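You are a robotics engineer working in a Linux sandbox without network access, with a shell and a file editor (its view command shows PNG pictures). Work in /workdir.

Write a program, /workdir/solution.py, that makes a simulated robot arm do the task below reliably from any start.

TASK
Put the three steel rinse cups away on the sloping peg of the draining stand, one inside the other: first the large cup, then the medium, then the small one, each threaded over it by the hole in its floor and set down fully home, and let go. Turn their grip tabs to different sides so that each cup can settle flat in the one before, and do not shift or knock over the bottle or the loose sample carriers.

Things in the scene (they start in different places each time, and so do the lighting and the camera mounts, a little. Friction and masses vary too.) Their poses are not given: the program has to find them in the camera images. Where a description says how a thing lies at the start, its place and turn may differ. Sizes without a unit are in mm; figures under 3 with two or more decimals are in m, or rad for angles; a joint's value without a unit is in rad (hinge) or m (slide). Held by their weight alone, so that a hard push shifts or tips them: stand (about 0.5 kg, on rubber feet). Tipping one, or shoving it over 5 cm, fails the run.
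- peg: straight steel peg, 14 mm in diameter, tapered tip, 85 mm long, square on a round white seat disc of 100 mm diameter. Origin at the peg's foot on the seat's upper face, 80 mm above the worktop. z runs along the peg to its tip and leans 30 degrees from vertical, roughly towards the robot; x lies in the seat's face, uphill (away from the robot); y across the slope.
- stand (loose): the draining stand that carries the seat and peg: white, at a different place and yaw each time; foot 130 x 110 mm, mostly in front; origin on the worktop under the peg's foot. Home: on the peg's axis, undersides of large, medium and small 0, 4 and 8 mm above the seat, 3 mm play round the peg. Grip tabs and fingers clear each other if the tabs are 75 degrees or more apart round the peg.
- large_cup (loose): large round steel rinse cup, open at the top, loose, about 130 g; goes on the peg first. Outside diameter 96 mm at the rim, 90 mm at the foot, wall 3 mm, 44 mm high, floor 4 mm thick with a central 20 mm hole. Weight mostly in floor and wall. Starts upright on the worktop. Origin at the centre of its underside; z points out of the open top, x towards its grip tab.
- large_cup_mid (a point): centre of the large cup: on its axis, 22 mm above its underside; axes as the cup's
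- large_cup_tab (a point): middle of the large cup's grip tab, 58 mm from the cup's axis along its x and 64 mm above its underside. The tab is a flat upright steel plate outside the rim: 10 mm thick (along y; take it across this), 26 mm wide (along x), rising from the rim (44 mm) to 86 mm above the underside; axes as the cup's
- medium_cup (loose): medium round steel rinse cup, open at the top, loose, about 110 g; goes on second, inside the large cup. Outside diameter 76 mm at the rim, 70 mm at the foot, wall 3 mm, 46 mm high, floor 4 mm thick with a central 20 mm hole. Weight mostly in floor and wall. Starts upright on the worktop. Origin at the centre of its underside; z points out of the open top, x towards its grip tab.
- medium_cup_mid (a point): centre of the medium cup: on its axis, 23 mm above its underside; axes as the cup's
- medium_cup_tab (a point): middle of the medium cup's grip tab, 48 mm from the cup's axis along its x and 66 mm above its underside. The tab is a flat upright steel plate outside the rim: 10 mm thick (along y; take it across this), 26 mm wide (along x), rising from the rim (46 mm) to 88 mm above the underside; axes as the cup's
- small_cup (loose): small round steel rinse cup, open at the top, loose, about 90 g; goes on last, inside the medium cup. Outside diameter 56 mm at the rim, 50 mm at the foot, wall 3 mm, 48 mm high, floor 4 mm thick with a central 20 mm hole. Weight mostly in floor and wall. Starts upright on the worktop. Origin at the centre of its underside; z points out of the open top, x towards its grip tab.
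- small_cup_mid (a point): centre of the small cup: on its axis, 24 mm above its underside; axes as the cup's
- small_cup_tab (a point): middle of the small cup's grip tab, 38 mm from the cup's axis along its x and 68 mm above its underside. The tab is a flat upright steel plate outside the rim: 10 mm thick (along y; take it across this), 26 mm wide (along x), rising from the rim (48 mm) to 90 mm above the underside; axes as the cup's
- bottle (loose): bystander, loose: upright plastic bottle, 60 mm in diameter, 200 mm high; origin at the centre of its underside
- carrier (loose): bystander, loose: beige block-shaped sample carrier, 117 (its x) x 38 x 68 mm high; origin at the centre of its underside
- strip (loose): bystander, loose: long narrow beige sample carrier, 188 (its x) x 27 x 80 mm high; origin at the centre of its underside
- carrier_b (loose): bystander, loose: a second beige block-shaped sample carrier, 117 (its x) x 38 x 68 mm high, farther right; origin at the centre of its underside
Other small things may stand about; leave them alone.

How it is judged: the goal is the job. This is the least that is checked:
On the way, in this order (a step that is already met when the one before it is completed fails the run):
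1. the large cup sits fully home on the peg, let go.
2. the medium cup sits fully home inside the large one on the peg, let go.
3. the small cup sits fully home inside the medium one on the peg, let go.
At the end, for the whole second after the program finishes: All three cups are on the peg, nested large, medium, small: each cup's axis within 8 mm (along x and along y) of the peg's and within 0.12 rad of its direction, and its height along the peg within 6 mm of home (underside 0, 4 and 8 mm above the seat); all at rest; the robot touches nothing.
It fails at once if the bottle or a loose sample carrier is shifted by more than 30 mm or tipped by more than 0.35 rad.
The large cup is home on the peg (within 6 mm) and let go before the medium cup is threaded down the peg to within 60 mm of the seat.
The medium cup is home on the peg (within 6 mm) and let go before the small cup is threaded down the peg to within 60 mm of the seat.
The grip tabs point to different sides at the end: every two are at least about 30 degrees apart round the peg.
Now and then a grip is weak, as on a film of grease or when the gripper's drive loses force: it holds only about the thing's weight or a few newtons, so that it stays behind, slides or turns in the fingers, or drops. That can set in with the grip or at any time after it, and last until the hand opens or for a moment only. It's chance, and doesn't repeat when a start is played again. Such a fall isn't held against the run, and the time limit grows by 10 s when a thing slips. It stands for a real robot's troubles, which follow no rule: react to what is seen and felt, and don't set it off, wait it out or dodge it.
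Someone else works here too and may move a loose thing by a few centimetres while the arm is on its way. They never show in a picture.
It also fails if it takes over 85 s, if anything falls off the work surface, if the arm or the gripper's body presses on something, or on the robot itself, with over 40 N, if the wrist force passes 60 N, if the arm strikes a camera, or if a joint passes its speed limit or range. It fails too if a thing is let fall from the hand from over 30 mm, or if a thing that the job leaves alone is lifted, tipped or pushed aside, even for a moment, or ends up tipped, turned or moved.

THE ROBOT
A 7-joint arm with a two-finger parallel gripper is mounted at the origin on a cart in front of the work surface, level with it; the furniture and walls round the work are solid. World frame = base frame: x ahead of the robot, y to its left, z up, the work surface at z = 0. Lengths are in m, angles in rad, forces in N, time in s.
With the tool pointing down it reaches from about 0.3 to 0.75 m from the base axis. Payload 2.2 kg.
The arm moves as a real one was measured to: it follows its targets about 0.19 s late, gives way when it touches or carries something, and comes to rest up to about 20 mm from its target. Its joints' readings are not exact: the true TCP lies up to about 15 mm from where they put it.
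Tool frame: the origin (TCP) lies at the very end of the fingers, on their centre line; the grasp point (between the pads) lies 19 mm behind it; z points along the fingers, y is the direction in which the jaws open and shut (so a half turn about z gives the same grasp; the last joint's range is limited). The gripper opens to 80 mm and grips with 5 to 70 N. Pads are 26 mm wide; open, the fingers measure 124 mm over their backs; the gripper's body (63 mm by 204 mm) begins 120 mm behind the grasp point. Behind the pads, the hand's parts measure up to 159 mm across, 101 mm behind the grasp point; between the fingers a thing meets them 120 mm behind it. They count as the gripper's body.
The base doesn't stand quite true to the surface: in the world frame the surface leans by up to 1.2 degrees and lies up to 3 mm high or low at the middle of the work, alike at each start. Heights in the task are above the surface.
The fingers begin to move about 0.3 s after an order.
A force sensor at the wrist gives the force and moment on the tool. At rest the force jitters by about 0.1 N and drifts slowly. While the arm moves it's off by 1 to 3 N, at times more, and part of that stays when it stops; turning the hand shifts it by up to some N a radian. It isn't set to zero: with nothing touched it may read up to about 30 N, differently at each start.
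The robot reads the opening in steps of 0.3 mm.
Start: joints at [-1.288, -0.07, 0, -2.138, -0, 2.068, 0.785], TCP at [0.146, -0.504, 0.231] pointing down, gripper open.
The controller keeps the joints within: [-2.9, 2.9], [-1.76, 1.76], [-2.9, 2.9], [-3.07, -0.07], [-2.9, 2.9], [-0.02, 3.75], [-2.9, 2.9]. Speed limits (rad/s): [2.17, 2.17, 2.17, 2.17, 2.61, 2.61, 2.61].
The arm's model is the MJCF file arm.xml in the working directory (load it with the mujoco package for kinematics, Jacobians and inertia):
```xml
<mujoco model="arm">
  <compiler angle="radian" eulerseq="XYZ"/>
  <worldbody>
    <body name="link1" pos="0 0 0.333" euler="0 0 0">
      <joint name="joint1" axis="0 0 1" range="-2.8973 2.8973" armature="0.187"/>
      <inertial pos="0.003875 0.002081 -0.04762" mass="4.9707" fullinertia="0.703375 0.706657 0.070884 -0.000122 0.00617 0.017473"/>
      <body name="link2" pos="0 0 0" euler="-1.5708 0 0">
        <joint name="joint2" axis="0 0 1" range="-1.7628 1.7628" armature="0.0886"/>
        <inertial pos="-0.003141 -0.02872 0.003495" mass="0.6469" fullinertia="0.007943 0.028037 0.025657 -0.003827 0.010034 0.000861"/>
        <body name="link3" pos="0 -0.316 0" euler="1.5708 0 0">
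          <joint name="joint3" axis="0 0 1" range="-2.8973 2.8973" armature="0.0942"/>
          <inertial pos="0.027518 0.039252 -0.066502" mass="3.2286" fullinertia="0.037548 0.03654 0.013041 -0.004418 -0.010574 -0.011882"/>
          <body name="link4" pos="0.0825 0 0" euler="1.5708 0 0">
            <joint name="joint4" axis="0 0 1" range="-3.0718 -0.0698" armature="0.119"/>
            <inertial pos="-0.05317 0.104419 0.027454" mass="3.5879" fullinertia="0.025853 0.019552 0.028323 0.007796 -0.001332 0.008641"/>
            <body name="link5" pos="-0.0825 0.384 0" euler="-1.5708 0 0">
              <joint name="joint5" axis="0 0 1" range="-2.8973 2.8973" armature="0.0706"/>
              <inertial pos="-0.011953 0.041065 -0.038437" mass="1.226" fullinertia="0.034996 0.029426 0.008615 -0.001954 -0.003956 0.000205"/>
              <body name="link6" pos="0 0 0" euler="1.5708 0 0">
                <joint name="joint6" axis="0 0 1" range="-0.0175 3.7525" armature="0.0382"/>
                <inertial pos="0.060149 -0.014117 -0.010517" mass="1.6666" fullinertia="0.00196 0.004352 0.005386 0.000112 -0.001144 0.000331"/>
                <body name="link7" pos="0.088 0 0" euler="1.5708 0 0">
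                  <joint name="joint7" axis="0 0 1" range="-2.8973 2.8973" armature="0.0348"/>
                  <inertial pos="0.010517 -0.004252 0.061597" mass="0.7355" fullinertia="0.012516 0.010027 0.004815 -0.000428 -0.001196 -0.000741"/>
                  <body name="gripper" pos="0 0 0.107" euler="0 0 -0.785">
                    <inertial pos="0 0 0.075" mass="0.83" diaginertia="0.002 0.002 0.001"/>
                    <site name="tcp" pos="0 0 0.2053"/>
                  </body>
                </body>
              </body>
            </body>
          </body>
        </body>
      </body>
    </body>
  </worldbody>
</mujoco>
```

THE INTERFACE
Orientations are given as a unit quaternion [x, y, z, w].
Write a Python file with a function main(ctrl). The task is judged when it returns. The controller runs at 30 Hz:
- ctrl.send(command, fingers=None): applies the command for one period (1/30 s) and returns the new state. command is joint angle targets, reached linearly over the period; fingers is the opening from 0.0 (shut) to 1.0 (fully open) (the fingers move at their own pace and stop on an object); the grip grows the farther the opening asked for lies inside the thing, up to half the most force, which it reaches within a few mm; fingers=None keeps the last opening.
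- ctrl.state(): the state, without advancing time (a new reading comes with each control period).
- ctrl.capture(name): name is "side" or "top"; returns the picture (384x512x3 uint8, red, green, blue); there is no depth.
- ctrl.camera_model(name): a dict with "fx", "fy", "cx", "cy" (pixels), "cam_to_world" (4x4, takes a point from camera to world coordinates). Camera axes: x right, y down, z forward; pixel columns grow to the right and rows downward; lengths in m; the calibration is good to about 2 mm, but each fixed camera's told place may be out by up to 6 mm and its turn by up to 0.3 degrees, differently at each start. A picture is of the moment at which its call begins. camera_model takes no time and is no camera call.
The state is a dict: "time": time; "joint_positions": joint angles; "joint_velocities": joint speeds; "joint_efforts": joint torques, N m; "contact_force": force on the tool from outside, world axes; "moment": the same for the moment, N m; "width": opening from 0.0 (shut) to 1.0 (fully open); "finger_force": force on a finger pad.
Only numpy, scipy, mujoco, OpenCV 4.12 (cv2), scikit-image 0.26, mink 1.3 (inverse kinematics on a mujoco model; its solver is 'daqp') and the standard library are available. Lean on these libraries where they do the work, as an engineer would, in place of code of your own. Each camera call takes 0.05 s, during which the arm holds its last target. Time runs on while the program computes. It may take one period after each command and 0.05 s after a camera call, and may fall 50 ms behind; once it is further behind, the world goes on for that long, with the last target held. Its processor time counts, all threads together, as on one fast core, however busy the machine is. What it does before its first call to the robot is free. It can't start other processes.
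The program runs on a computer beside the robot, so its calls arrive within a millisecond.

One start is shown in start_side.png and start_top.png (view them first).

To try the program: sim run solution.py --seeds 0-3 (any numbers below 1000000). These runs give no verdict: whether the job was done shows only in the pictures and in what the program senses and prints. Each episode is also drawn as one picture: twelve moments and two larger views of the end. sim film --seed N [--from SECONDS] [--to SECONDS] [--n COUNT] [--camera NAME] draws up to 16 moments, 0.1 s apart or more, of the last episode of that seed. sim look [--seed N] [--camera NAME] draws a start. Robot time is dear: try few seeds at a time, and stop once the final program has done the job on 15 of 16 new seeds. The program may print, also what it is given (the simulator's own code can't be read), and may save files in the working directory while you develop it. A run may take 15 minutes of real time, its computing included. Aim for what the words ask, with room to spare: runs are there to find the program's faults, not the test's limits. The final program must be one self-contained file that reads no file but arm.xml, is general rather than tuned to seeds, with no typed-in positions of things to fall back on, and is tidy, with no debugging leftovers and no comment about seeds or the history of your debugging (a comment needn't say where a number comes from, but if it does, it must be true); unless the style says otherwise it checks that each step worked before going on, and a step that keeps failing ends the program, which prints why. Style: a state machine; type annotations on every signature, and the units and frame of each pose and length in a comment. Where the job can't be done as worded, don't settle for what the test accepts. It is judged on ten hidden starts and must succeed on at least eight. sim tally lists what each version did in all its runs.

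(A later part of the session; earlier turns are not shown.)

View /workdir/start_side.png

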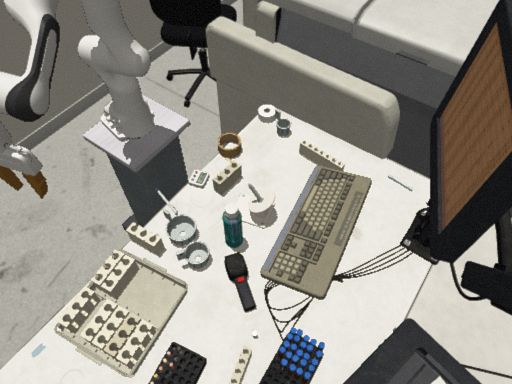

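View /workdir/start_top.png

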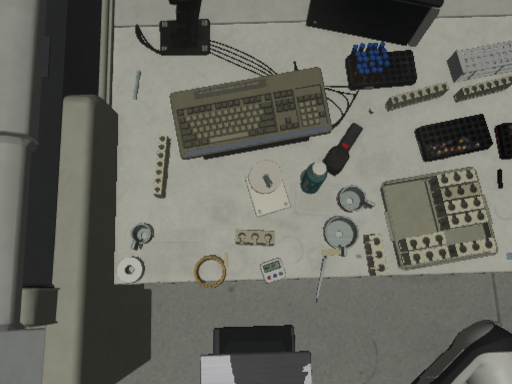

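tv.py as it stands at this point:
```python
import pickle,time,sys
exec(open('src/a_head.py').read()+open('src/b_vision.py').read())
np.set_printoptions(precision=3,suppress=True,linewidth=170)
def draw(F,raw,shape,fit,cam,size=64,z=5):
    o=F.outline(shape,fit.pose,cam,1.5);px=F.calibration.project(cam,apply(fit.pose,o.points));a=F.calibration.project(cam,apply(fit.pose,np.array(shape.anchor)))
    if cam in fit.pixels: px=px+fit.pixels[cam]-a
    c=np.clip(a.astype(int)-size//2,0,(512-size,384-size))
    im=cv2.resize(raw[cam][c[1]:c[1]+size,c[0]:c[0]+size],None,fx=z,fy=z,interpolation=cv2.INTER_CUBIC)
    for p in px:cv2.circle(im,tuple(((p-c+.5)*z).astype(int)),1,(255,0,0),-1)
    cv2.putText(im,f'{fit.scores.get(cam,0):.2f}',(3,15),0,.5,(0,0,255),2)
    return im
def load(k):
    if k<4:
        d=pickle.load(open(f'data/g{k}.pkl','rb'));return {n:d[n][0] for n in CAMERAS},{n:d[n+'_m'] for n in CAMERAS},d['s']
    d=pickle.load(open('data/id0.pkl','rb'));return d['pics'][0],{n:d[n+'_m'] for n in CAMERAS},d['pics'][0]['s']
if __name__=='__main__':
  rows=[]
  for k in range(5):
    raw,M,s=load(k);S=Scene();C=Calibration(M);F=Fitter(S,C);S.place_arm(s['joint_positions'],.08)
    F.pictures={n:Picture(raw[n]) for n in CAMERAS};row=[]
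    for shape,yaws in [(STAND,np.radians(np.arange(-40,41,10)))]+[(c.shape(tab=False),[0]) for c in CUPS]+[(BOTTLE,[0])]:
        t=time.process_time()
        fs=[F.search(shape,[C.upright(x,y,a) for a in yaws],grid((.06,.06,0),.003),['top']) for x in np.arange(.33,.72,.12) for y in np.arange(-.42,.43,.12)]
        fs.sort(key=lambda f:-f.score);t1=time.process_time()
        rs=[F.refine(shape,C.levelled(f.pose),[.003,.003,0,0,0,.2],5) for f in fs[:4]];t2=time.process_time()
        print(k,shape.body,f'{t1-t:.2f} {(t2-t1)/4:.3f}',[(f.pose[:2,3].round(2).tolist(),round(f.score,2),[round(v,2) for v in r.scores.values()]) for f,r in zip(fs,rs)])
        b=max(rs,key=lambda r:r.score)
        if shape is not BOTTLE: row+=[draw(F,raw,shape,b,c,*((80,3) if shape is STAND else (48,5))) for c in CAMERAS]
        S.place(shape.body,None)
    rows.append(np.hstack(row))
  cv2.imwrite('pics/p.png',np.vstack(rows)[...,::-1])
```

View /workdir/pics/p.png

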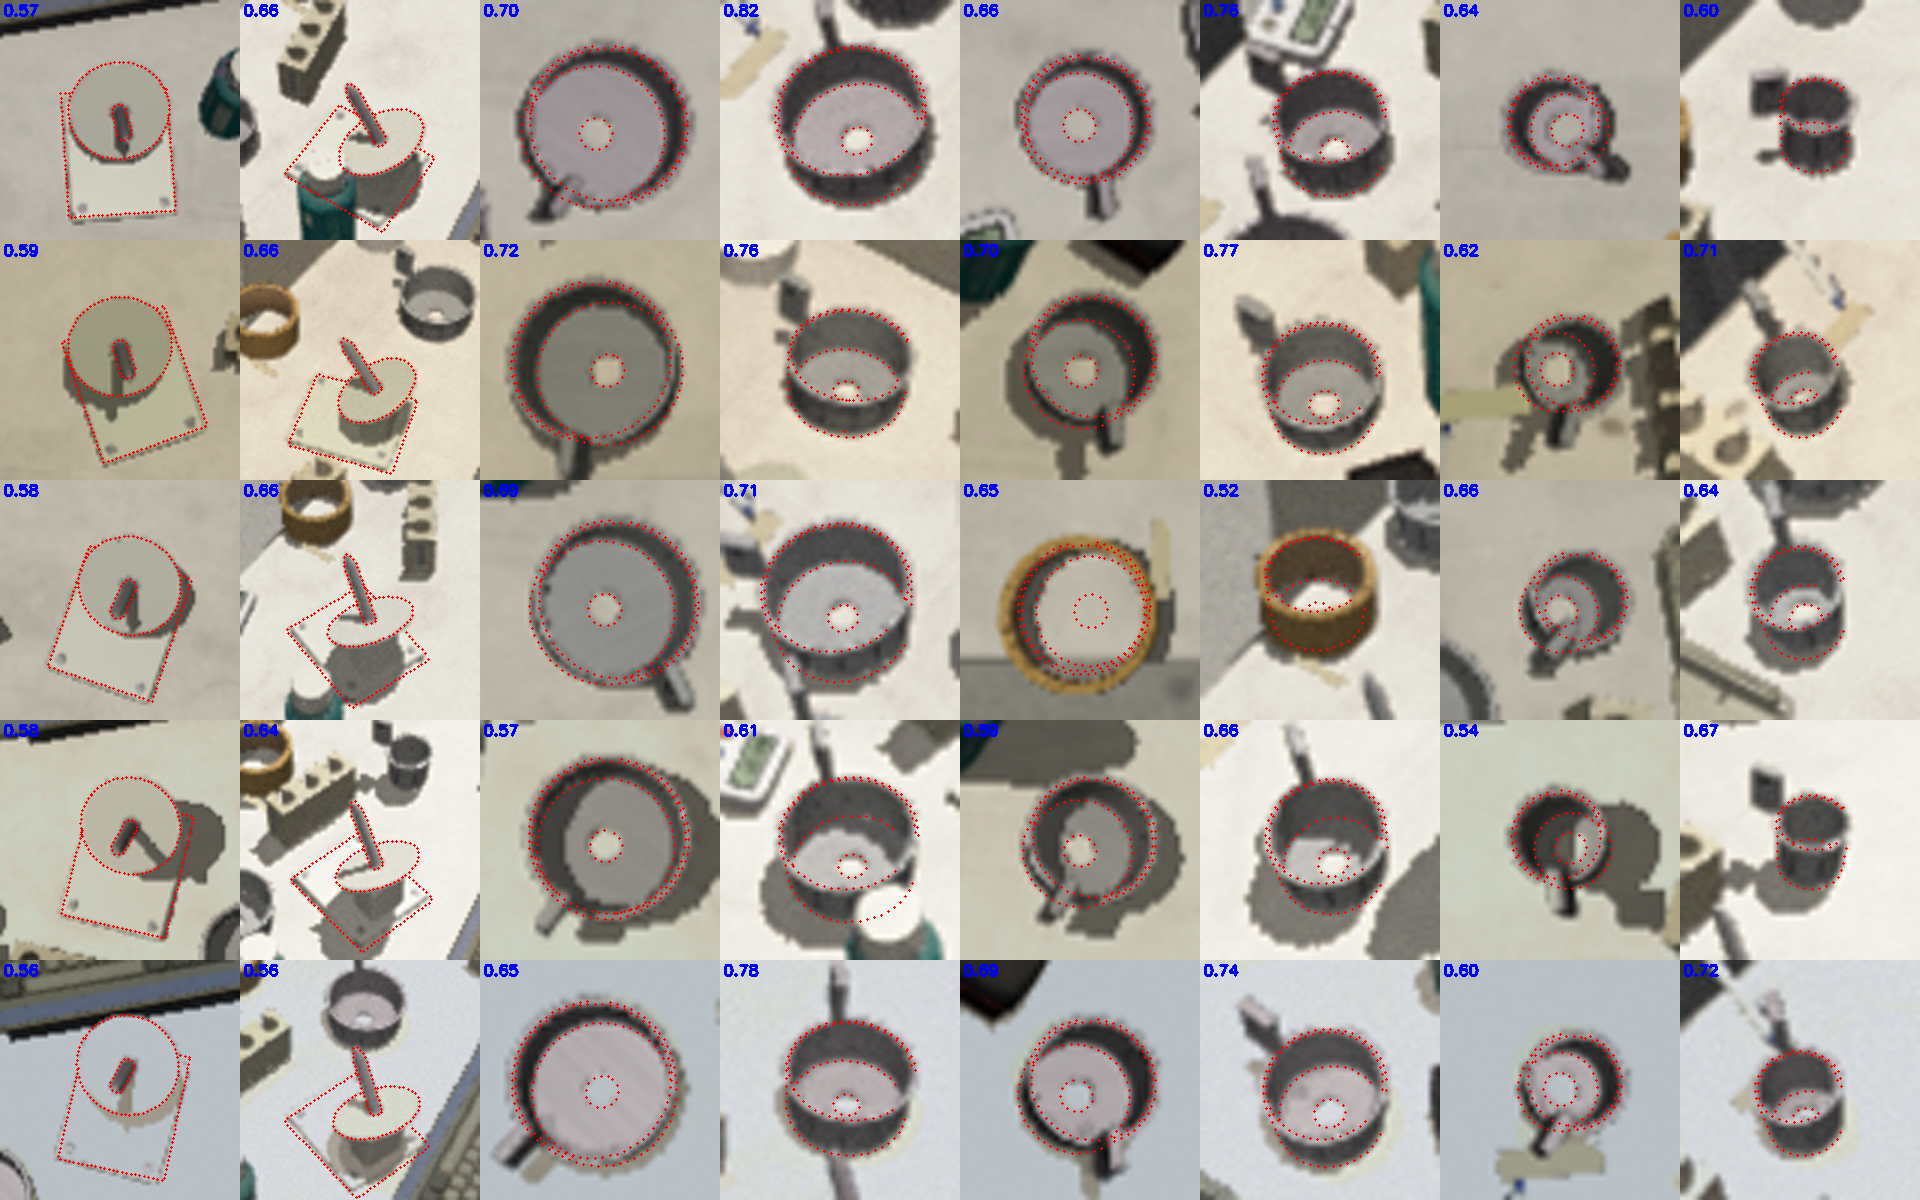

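```bash
cd /workdir; cat > ts.py <<'E'
from tv import *
from scipy.optimize import minimize
sc=[]
for k,(x,y) in enumerate([(.65,-.07),(.58,.1),(.57,-.02),(.63,.04),(.68,.02)]):
    raw,M,s=load(k);S=Scene();C=Calibration(M);F=Fitter(S,C);S.place_arm(s['joint_positions'],.08)
    F.pictures={n:Picture(raw[n]) for n in CAMERAS}
    f=F.search(STAND,[C.upright(x,y,a) for a in np.radians(np.arange(-40,41,5))],grid((.02,.02,0),.002),['top'])
    f=F.refine(STAND,C.levelled(f.pose),[.003,.003,0,0,0,.2],5);sc.append((F,f))
    a=F.refine(Shape('stand',STAND.parts[:2],STAND.anchor),f.pose,[0,0,0,0,0,.2],5)
    b=F.refine(Shape('stand',STAND.parts[:1],STAND.anchor),f.pose,[0,0,0,0,0,0],5)
    print(np.degrees([heading(f.pose),heading(a.pose)]),[(a.pixels[c]-f.pixels[c],b.pixels[c]-f.pixels[c]) for c in CAMERAS])
def mk(p):
    p=p/1e3
    return Shape("stand", (Part(apply(PEG_IN_STAND, np.r_[ring(0.007, 0, 12), ring(0.007, p[2]-p[0], 12),ring(p[1], p[2], 12)]), polarity=1, weight=3.0),
    Part(apply(PEG_IN_STAND, np.r_[ring(0.050, 0),ring(.05,-p[3])])),Part(box((p[4],-.055,p[6]),(p[5],.055,p[7])), weight=0.5)), (-0.020, 0, 0.100))
p0=np.array([12,3,85,0,-90,40,0,8.])
for i,vals in enumerate([[4,8,12,16,20],[1,2,3,4,5],[81,83,85,87,89],[0,2,4,6,8],[-94,-92,-90,-88,-86],[34,36,38,40,42,44],[0,2,4,6],[4,6,8,10,12]]):
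    o=[]
    for v in vals:
        p=p0.copy();p[i]=v;o.append(np.mean([F.refine(mk(p),f.pose,[.003,.003,0,0,0,.2],5).score for F,f in sc]))
    print(i,vals,np.array(o));p0[i]=vals[np.argmax(o)]
print(p0)
E
OMP_NUM_THREADS=1 python ts.py
cat > src/c_arm.py <<'E'

# -------------------------------------------------------------------------------------------- arm

class Arm:
    """Follows tool paths closely, although the joints are soft, late and sticky.

    The joint targets lead the wanted motion by just what the arm's springs need in order to
    overcome damping, inertia, friction and load; feedback on the joint readings does the rest.
    """

    # The arm's response, as identified from its joint efforts. Springs and dampers act on each
    # joint and, in Cartesian space, on the flange.
    JOINT_SPRING = np.array([40, 30, 50, 25, 35, 25, 10.0])  # N m/rad
    JOINT_DAMPER = np.array([4, 6, 5, 5, 3, 2, 1.0])  # N m s/rad
    FLANGE_SPRING = np.repeat([400, 15.0], 3)  # N/m, N m/rad
    FLANGE_DAMPER = np.repeat([37, 2.0], 3)  # N s/m, N m s/rad
    FRICTION = np.array([0.75, 0.80, 0.70, 0.73, 0.88, 0.73, 0.32])  # N m
    DELAY = 0.075 + PERIOD  # s, from a reading until the next target acts
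    HAND_LOAD = 2.7  # N, weight that the arm does not hold up by itself

    TOP_SPEED = np.array([1.3, 1.3, 1.3, 1.3, 1.6, 1.6, 1.7])  # rad/s
    LIMIT_MARGIN = 0.08  # rad

    def __init__(self, ctrl: Any, calibration: Calibration) -> None:
        self.ctrl = ctrl
        self.calibration = calibration
        self.model = mujoco.MjModel.from_xml_path("arm.xml")
        self.data = mujoco.MjData(self.model)
        self.state = ctrl.state()
        self.goal = np.array(self.state["joint_positions"])  # rad, as the joints should read
        self.opening = FULL_OPENING  # m, asked of the fingers
        self.payload = 0.0  # N
        self._target = self.goal.copy()
        self._trim = np.zeros(7)  # N m, integral feedback
        self._solver = mink.Configuration(self.model)
        self._reach = mink.FrameTask("tcp", "site", 1.0, 0.3, lm_damping=0.01)
        self._posture = mink.PostureTask(self.model, cost=[0, 0, 0.004, 0, 0.001, 0, 0])
        self._posture.set_target(np.zeros(7))
        self._limits = [mink.ConfigurationLimit(self.model,
                                                min_distance_from_limits=self.LIMIT_MARGIN)]

    @property
    def joints(self) -> Array:
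        """True joint angles (rad)."""
        return self.calibration.true_joints(np.array(self.state["joint_positions"]))

    @property
    def width(self) -> float:
        """Present opening of the fingers (m)."""
        return self.state["width"] * FULL_OPENING

    @property
    def force(self) -> Array:
        """Wrist force (N, world frame), including the sensor's offset."""
        return np.array(self.state["contact_force"])

    def tool(self, readings: Array | None = None) -> Array:
        """Tool pose for joint readings (rad); by default the present ones."""
        self.data.qpos[:] = self.joints if readings is None else self.calibration.true_joints(readings)
        mujoco.mj_kinematics(self.model, self.data)
        pose = pose_of(self.data.site_xpos[0])
        pose[:3, :3] = self.data.site_xmat[0].reshape(3, 3)
        return pose

    def solve(self, tool: Array, seed: Array) -> Array | None:
        """Joint readings (rad) near the seed that give a tool pose; None if it is out of reach."""
        low, high = self.model.jnt_range.T
        self._solver.update(np.clip(self.calibration.true_joints(seed), low + 0.01, high - 0.01))
        self._reach.set_target(mink.SE3.from_matrix(tool))
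        for _ in range(20):
            step = mink.solve_ik(self._solver, [self._reach, self._posture], 1.0, "daqp",
                                 damping=1e-4, limits=self._limits)
            self._solver.integrate_inplace(step, 1.0)
            error = np.abs(self._reach.compute_error(self._solver))
            if error[:3].max() < 1e-4 and error[3:].max() < 2e-3:
                return self._solver.q - self.calibration.errors[Calibration.JOINTS]
        return None

    def plan(self, tools: Sequence[Array], seed: Array | None = None) -> Array | None:
        """Joint readings (rad) from the seed, by default the last goal, through the tool poses."""
        path = [self.goal if seed is None else seed]
        for tool in tools:
            joints = self.solve(tool, path[-1])
            if joints is None:
                return None
            path.append(joints)
        return np.array(path)

    def _command(self, now: Array, ahead: Array, speed: Array, acceleration: Array) -> None:
        """One period. now: wanted readings (rad); ahead, with its rates: the same DELAY later."""
        model, data = self.model, self.data
        data.qpos[:] = ahead
        mujoco.mj_kinematics(model, data)
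        mujoco.mj_comPos(model, data)
        mujoco.mj_makeM(model, data)
        flange, tip, inertia = np.zeros((6, 7)), np.zeros((3, 7)), np.zeros(7)
        mujoco.mj_jacBody(model, data, flange[:3], flange[3:], model.body("gripper").id)
        mujoco.mj_jacSite(model, data, tip, None, 0)
        mujoco.mj_mulM(model, data, inertia, acceleration)
        spring = np.diag(self.JOINT_SPRING) + flange.T * self.FLANGE_SPRING @ flange
        damper = np.diag(self.JOINT_DAMPER) + flange.T * self.FLANGE_DAMPER @ flange

        error = now - self.state["joint_positions"]
        feedback = spring @ error
        self._trim = np.clip(self._trim + KI * PERIOD * np.clip(feedback, -0.3, 0.3), -TR, TR)
        urge = np.clip((speed + LAM * error) / EPS, -1, 1)
        torque = (damper @ speed + inertia + FF * self.FRICTION * urge + KP * feedback + self._trim
                  + self.HAND_LOAD * flange[2] + self.payload * tip[2])
        stride = 1.15 * self.TOP_SPEED * PERIOD
        target = np.clip(ahead + np.linalg.solve(spring, torque),
                         self._target - stride, self._target + stride)
        self._target = np.clip(target, model.jnt_range[:, 0] + 0.02, model.jnt_range[:, 1] - 0.02)
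        self.state = self.ctrl.send(self._target, self.opening / FULL_OPENING)

    def follow(self, path: Array, speed: float, stop: Callable[[], bool] | None = None) -> bool:
        """Move smoothly along joint readings (rad), the tool at up to about a speed (m/s).

        Returns False, and holds the arm where it is, as soon as stop() is true.
        """
        places = np.array([self.tool(joints)[:3, 3] for joints in path])
        spans = np.maximum(np.linalg.norm(np.diff(places, axis=0), axis=1) / speed,
                           (np.abs(np.diff(path, axis=0)) / self.TOP_SPEED).max(1)) + 1e-4
        curve = CubicSpline(np.r_[0, np.cumsum(spans)], path)
        ramp = RAMP  # s, to gather speed and again to lose it
        times = np.arange(-3, (spans.sum() + ramp + self.DELAY) / PERIOD + 4) * PERIOD
        pace = (np.sin(np.pi / 2 * np.clip((times - self.DELAY) / ramp, 0, 1)) ** 2
                - np.sin(np.pi / 2 * np.clip((times - self.DELAY - spans.sum()) / ramp, 0, 1)) ** 2)
        progress = np.cumsum(pace)
        motion = CubicSpline(times, curve(progress / progress[-1] * spans.sum()))
        for time in times[3:-3]:
            ahead = min(time + self.DELAY, times[-1])
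            self._command(motion(time), motion(ahead), motion(ahead, 1), motion(ahead, 2))
            if stop is not None and stop():
                self.relax()
                return False
        self.goal = path[-1]
        return True

    def relax(self) -> None:
        """Make the arm's present place its goal."""
        self.goal = np.array(self.state["joint_positions"])
        self._trim[:] = 0

    def hold(self, duration: float, until: Callable[[], bool] | None = None) -> None:
        """Stay at the goal for a duration (s), or until a condition is met."""
        for _ in range(round(duration / PERIOD)):
            self._command(self.goal, self.goal, np.zeros(7), np.zeros(7))
            if until is not None and until():
                return

    def settle(self, tolerance: float) -> None:
        """Wait a short while for the tool to rest within a tolerance (m) of its goal."""
        goal = self.tool(self.goal)[:3, 3]
        self.hold(0.8, lambda: np.linalg.norm(self.tool()[:3, 3] - goal) < tolerance
                  and np.abs(self.state["joint_velocities"]).max() < 0.015)


def line(start: Array, end: Array) -> list[Array]:
    """Poses in small steps along the straight line from one pose (left out) to another."""
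    gap = difference(start, end)
    count = int(max(np.linalg.norm(gap[:3]) / 0.04, np.linalg.norm(gap[3:]) / 0.3)) + 1
    return [start @ pose_of(gap[:3] * step / count, gap[3:] * step / count)
            for step in range(1, count + 1)]

E
cat > rep.py <<'E'
import time,itertools
exec(open('src/a_head.py').read()+open('src/b_vision.py').read()+open('src/c_arm.py').read())
np.set_printoptions(precision=2,suppress=True,linewidth=170)
class Rep:
    def __init__(s,seed):
        r=np.random.default_rng(seed);s.m=mujoco.MjModel.from_xml_path('arm.xml');s.m.opt.timestep=1/600;s.m.opt.gravity[:]=0
        s.m.dof_frictionloss[:]=Arm.FRICTION*r.uniform(.8,1.2,7);s.m.dof_solimp[:,:2]=.9999;s.m.dof_solref[:,0]=.004
        s.d=mujoco.MjData(s.m);s.d.qpos[:]=[-.3,-.07,0,-2.138,0,2.068,.785];s.c=s.d.qpos.copy();s.buf=[s.c.copy()]*45;s.load=2.7+r.uniform(-.6,.6);s.b=r.normal(0,.12,7)*[1,2,1,1,.5,.5,.1];s.log=[]
    def state(s): return dict(time=s.d.time,joint_positions=s.d.qpos.copy(),joint_velocities=s.d.qvel.copy(),width=1,contact_force=np.zeros(3))
    def send(s,c,f=None):
        J=np.zeros((6,7))
        for i in range(20):
            s.buf.append(s.c+(c-s.c)*(i+1)/20);e=s.buf.pop(0)-s.d.qpos;v=s.d.qvel
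            mujoco.mj_step1(s.m,s.d);mujoco.mj_jacBody(s.m,s.d,J[:3],J[3:],8)
            s.d.qfrc_applied[:]=Arm.JOINT_SPRING*e-Arm.JOINT_DAMPER*v+J.T@(Arm.FLANGE_SPRING*(J@e)-Arm.FLANGE_DAMPER*(J@v))-s.load*J[2]+s.b+s.d.qfrc_bias
            mujoco.mj_step2(s.m,s.d)
        s.c=c.copy();s.log.append(s.d.site_xpos[0].copy());return s.state()
def ori(p,tilt,yaw): return pose_of(p,(0,-np.radians(tilt),0))@pose_of(turn=(0,0,np.radians(yaw)))@pose_of(turn=(np.pi,0,0))
def trial(seed):
    R=Rep(seed);A=Arm(R,Calibration({}));o=[]
    def go(T,sp):
        a=A.tool(A.goal)[:3,3];n=len(R.log);A.follow(A.plan(line(A.tool(A.goal),T)),sp);P=np.array(R.log[n:])-a;u=T[:3,3]-a;u/=np.linalg.norm(u)
        lat=np.linalg.norm(P-np.outer(P@u,u),axis=1).max();e0=np.linalg.norm(R.log[-1]-T[:3,3]);t=R.d.time;A.settle(.001)
        o.append([lat*1e3,e0*1e3,R.d.time-t,np.linalg.norm(R.log[-1]-T[:3,3])*1e3])
    go(ori((.42,.25,.13),0,40),.45);go(ori((.42,.25,.05),0,40),.12);go(ori((.42,.25,.2),0,40),.3);go(ori((.45,0,.24),30,0),.4)
    T=ori((.53,.05,.22),30,80);go(T,.25);T=shifted(T,(.002,-.002,0));go(T,.05);go(T@pose_of((0,0,.1)),.05)
    n=len(R.log);A.hold(1.5);o.append([np.linalg.norm(np.array(R.log[n:])-R.log[-1],axis=1).max()*1e3,0,0,0])
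    return np.array(o)
if __name__=='__main__':
  RAMP=.5
  for KI,TR,LAM,EPS,FF,KP in [(2,.6,3,.01,.9,0),(2,.6,3,.005,.8,0),(4,.6,3,.01,.8,0),(4,.6,3,.01,.8,.5),(2,.6,3,.01,.8,.5),(2,.6,6,.01,.8,0),(4,.6,3,.02,.9,.3),(1,.6,3,.005,.9,.3),(3,.6,1.5,.005,.9,.3),(3,.6,1,.01,.9,.5)]:
    o=np.mean([trial(s) for s in range(6)],0);print(KI,TR,LAM,EPS,FF,KP,'lat',o[:,0],'e0',o[:-1,1],'T',o[:,2].sum().round(2),'e',o[:-1,3])
E
OMP_NUM_THREADS=1 python rep.py
```

```text
[2.859 4.091] [(array([ 0.174, -0.106]), array([0.063, 0.062])), (array([0.042, 0.051]), array([0.037, 0.092]))]
[17.272 18.949] [(array([ 0.033, -0.23 ]), array([0.207, 0.621])), (array([0.163, 0.169]), array([-0.001,  0.04 ]))]
[-17.879 -17.742] [(array([ 0.05 , -0.092]), array([ 0.074, -0.012])), (array([0.007, 0.088]), array([0.042, 0.169]))]
[-13.904 -13.74 ] [(array([ 0.056, -0.104]), array([-0.059,  0.204])), (array([0.021, 0.055]), array([0.083, 0.218]))]
[-15.588 -14.596] [(array([ 0.234, -0.141]), array([-0.048,  0.29 ])), (array([0.038, 0.202]), array([-0.005,  0.142]))]
0 [4, 8, 12, 16, 20] [0.614 0.613 0.613 0.609 0.603]
1 [1, 2, 3, 4, 5] [0.614 0.614 0.614 0.613 0.612]
2 [81, 83, 85, 87, 89] [0.616 0.615 0.614 0.611 0.608]
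3 [0, 2, 4, 6, 8] [0.616 0.617 0.618 0.614 0.603]
4 [-94, -92, -90, -88, -86] [0.609 0.613 0.618 0.612 0.602]
5 [34, 36, 38, 40, 42, 44] [0.616 0.619 0.619 0.618 0.612 0.608]
6 [0, 2, 4, 6] [0.619 0.616 0.615 0.611]
7 [4, 6, 8, 10, 12] [0.621 0.62  0.619 0.618 0.616]
[  4.   2.  81.   4. -90.  38.   0.   4.]
2 0.6 3 0.01 0.9 0 lat [1.66 1.56 1.2  1.42 1.24 0.64 0.44 0.  ] e0 [0.93 0.4  0.51 0.91 0.43 0.54 0.22] T 0.63 e [0.79 0.4  0.51 0.9  0.43 0.49 0.22]
2 0.6 3 0.005 0.8 0 lat [1.9  1.21 1.71 1.87 0.99 0.68 0.59 0.01] e0 [1.18 0.3  0.49 0.85 0.46 0.68 0.17] T 0.32 e [0.79 0.28 0.46 0.76 0.44 0.62 0.17]
4 0.6 3 0.01 0.8 0 lat [2.01 1.55 1.57 1.74 1.42 0.88 0.69 0.03] e0 [0.85 0.63 0.4  0.77 0.49 0.89 0.4 ] T 0.48 e [0.45 0.62 0.4  0.77 0.49 0.62 0.4 ]
4 0.6 3 0.01 0.8 0.5 lat [1.66 1.39 1.77 2.15 0.96 0.74 0.43 0.  ] e0 [0.5  0.45 0.85 0.27 0.28 0.41 0.18] T 0.29 e [0.48 0.45 0.83 0.27 0.28 0.34 0.18]
2 0.6 3 0.01 0.8 0.5 lat [1.57 0.99 1.54 1.74 0.87 0.68 0.4  0.01] e0 [0.59 0.36 0.89 0.62 0.53 0.38 0.19] T 0.32 e [0.57 0.36 0.84 0.62 0.53 0.34 0.19]
2 0.6 6 0.01 0.8 0 lat [1.89 1.28 1.69 1.86 0.99 0.73 0.62 0.01] e0 [1.19 0.34 0.5  0.85 0.48 0.7  0.22] T 0.33 e [0.77 0.33 0.47 0.77 0.45 0.63 0.22]
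4 0.6 3 0.02 0.9 0.3 lat [1.5  1.25 1.15 1.45 1.2  0.65 1.45 0.14] e0 [0.51 0.47 0.62 0.56 0.51 0.9  0.36] T 0.26 e [0.51 0.47 0.62 0.56 0.51 0.83 0.36]
1 0.6 3 0.005 0.9 0.3 lat [1.49 0.68 1.08 0.97 0.72 0.5  0.36 0.02] e0 [0.67 0.32 0.75 0.61 0.44 0.35 0.18] T 0.24 e [0.66 0.32 0.73 0.57 0.44 0.33 0.18]
3 0.6 1.5 0.005 0.9 0.3 lat [1.5  0.93 1.08 1.31 0.99 0.56 0.28 0.  ] e0 [0.46 0.23 0.41 0.49 0.28 0.3  0.13] T 0.27 e [0.41 0.23 0.41 0.49 0.28 0.29 0.13]
3 0.6 1 0.01 0.9 0.5 lat [1.44 1.01 1.17 1.37 0.97 0.64 0.52 0.  ] e0 [0.49 0.36 0.6  0.45 0.33 0.39 0.2 ] T 0.23 e [0.49 0.36 0.6  0.45 0.33 0.39 0.2 ]
```

```bash
cd /workdir; cat > tw.py <<'E'
from tv import *
raw,M,s=load(0);C=Calibration(M);out=[]
for n,(x0,y0) in(('top',(0,60)),('side',(170,0))):
    im=cv2.resize(raw[n][y0:y0+300,x0:x0+250],None,fx=4,fy=4,interpolation=cv2.INTER_CUBIC)
    for y,z,col in[(.42,0,(255,0,0)),(.44,.1,(0,255,0)),(.44,.2,(0,0,255)),(.44,.3,(255,255,0))]:
        for x in np.arange(.2,.95,.1):
            p=(C.project(n,np.array([x,y,z]))-(x0,y0))*4;cv2.circle(im,tuple(p.astype(int)),4,col,-1)
    out.append(im)
cv2.imwrite('pics/p.png',np.hstack(out)[...,::-1])
E
python tw.py
```

View /workdir/pics/p.png

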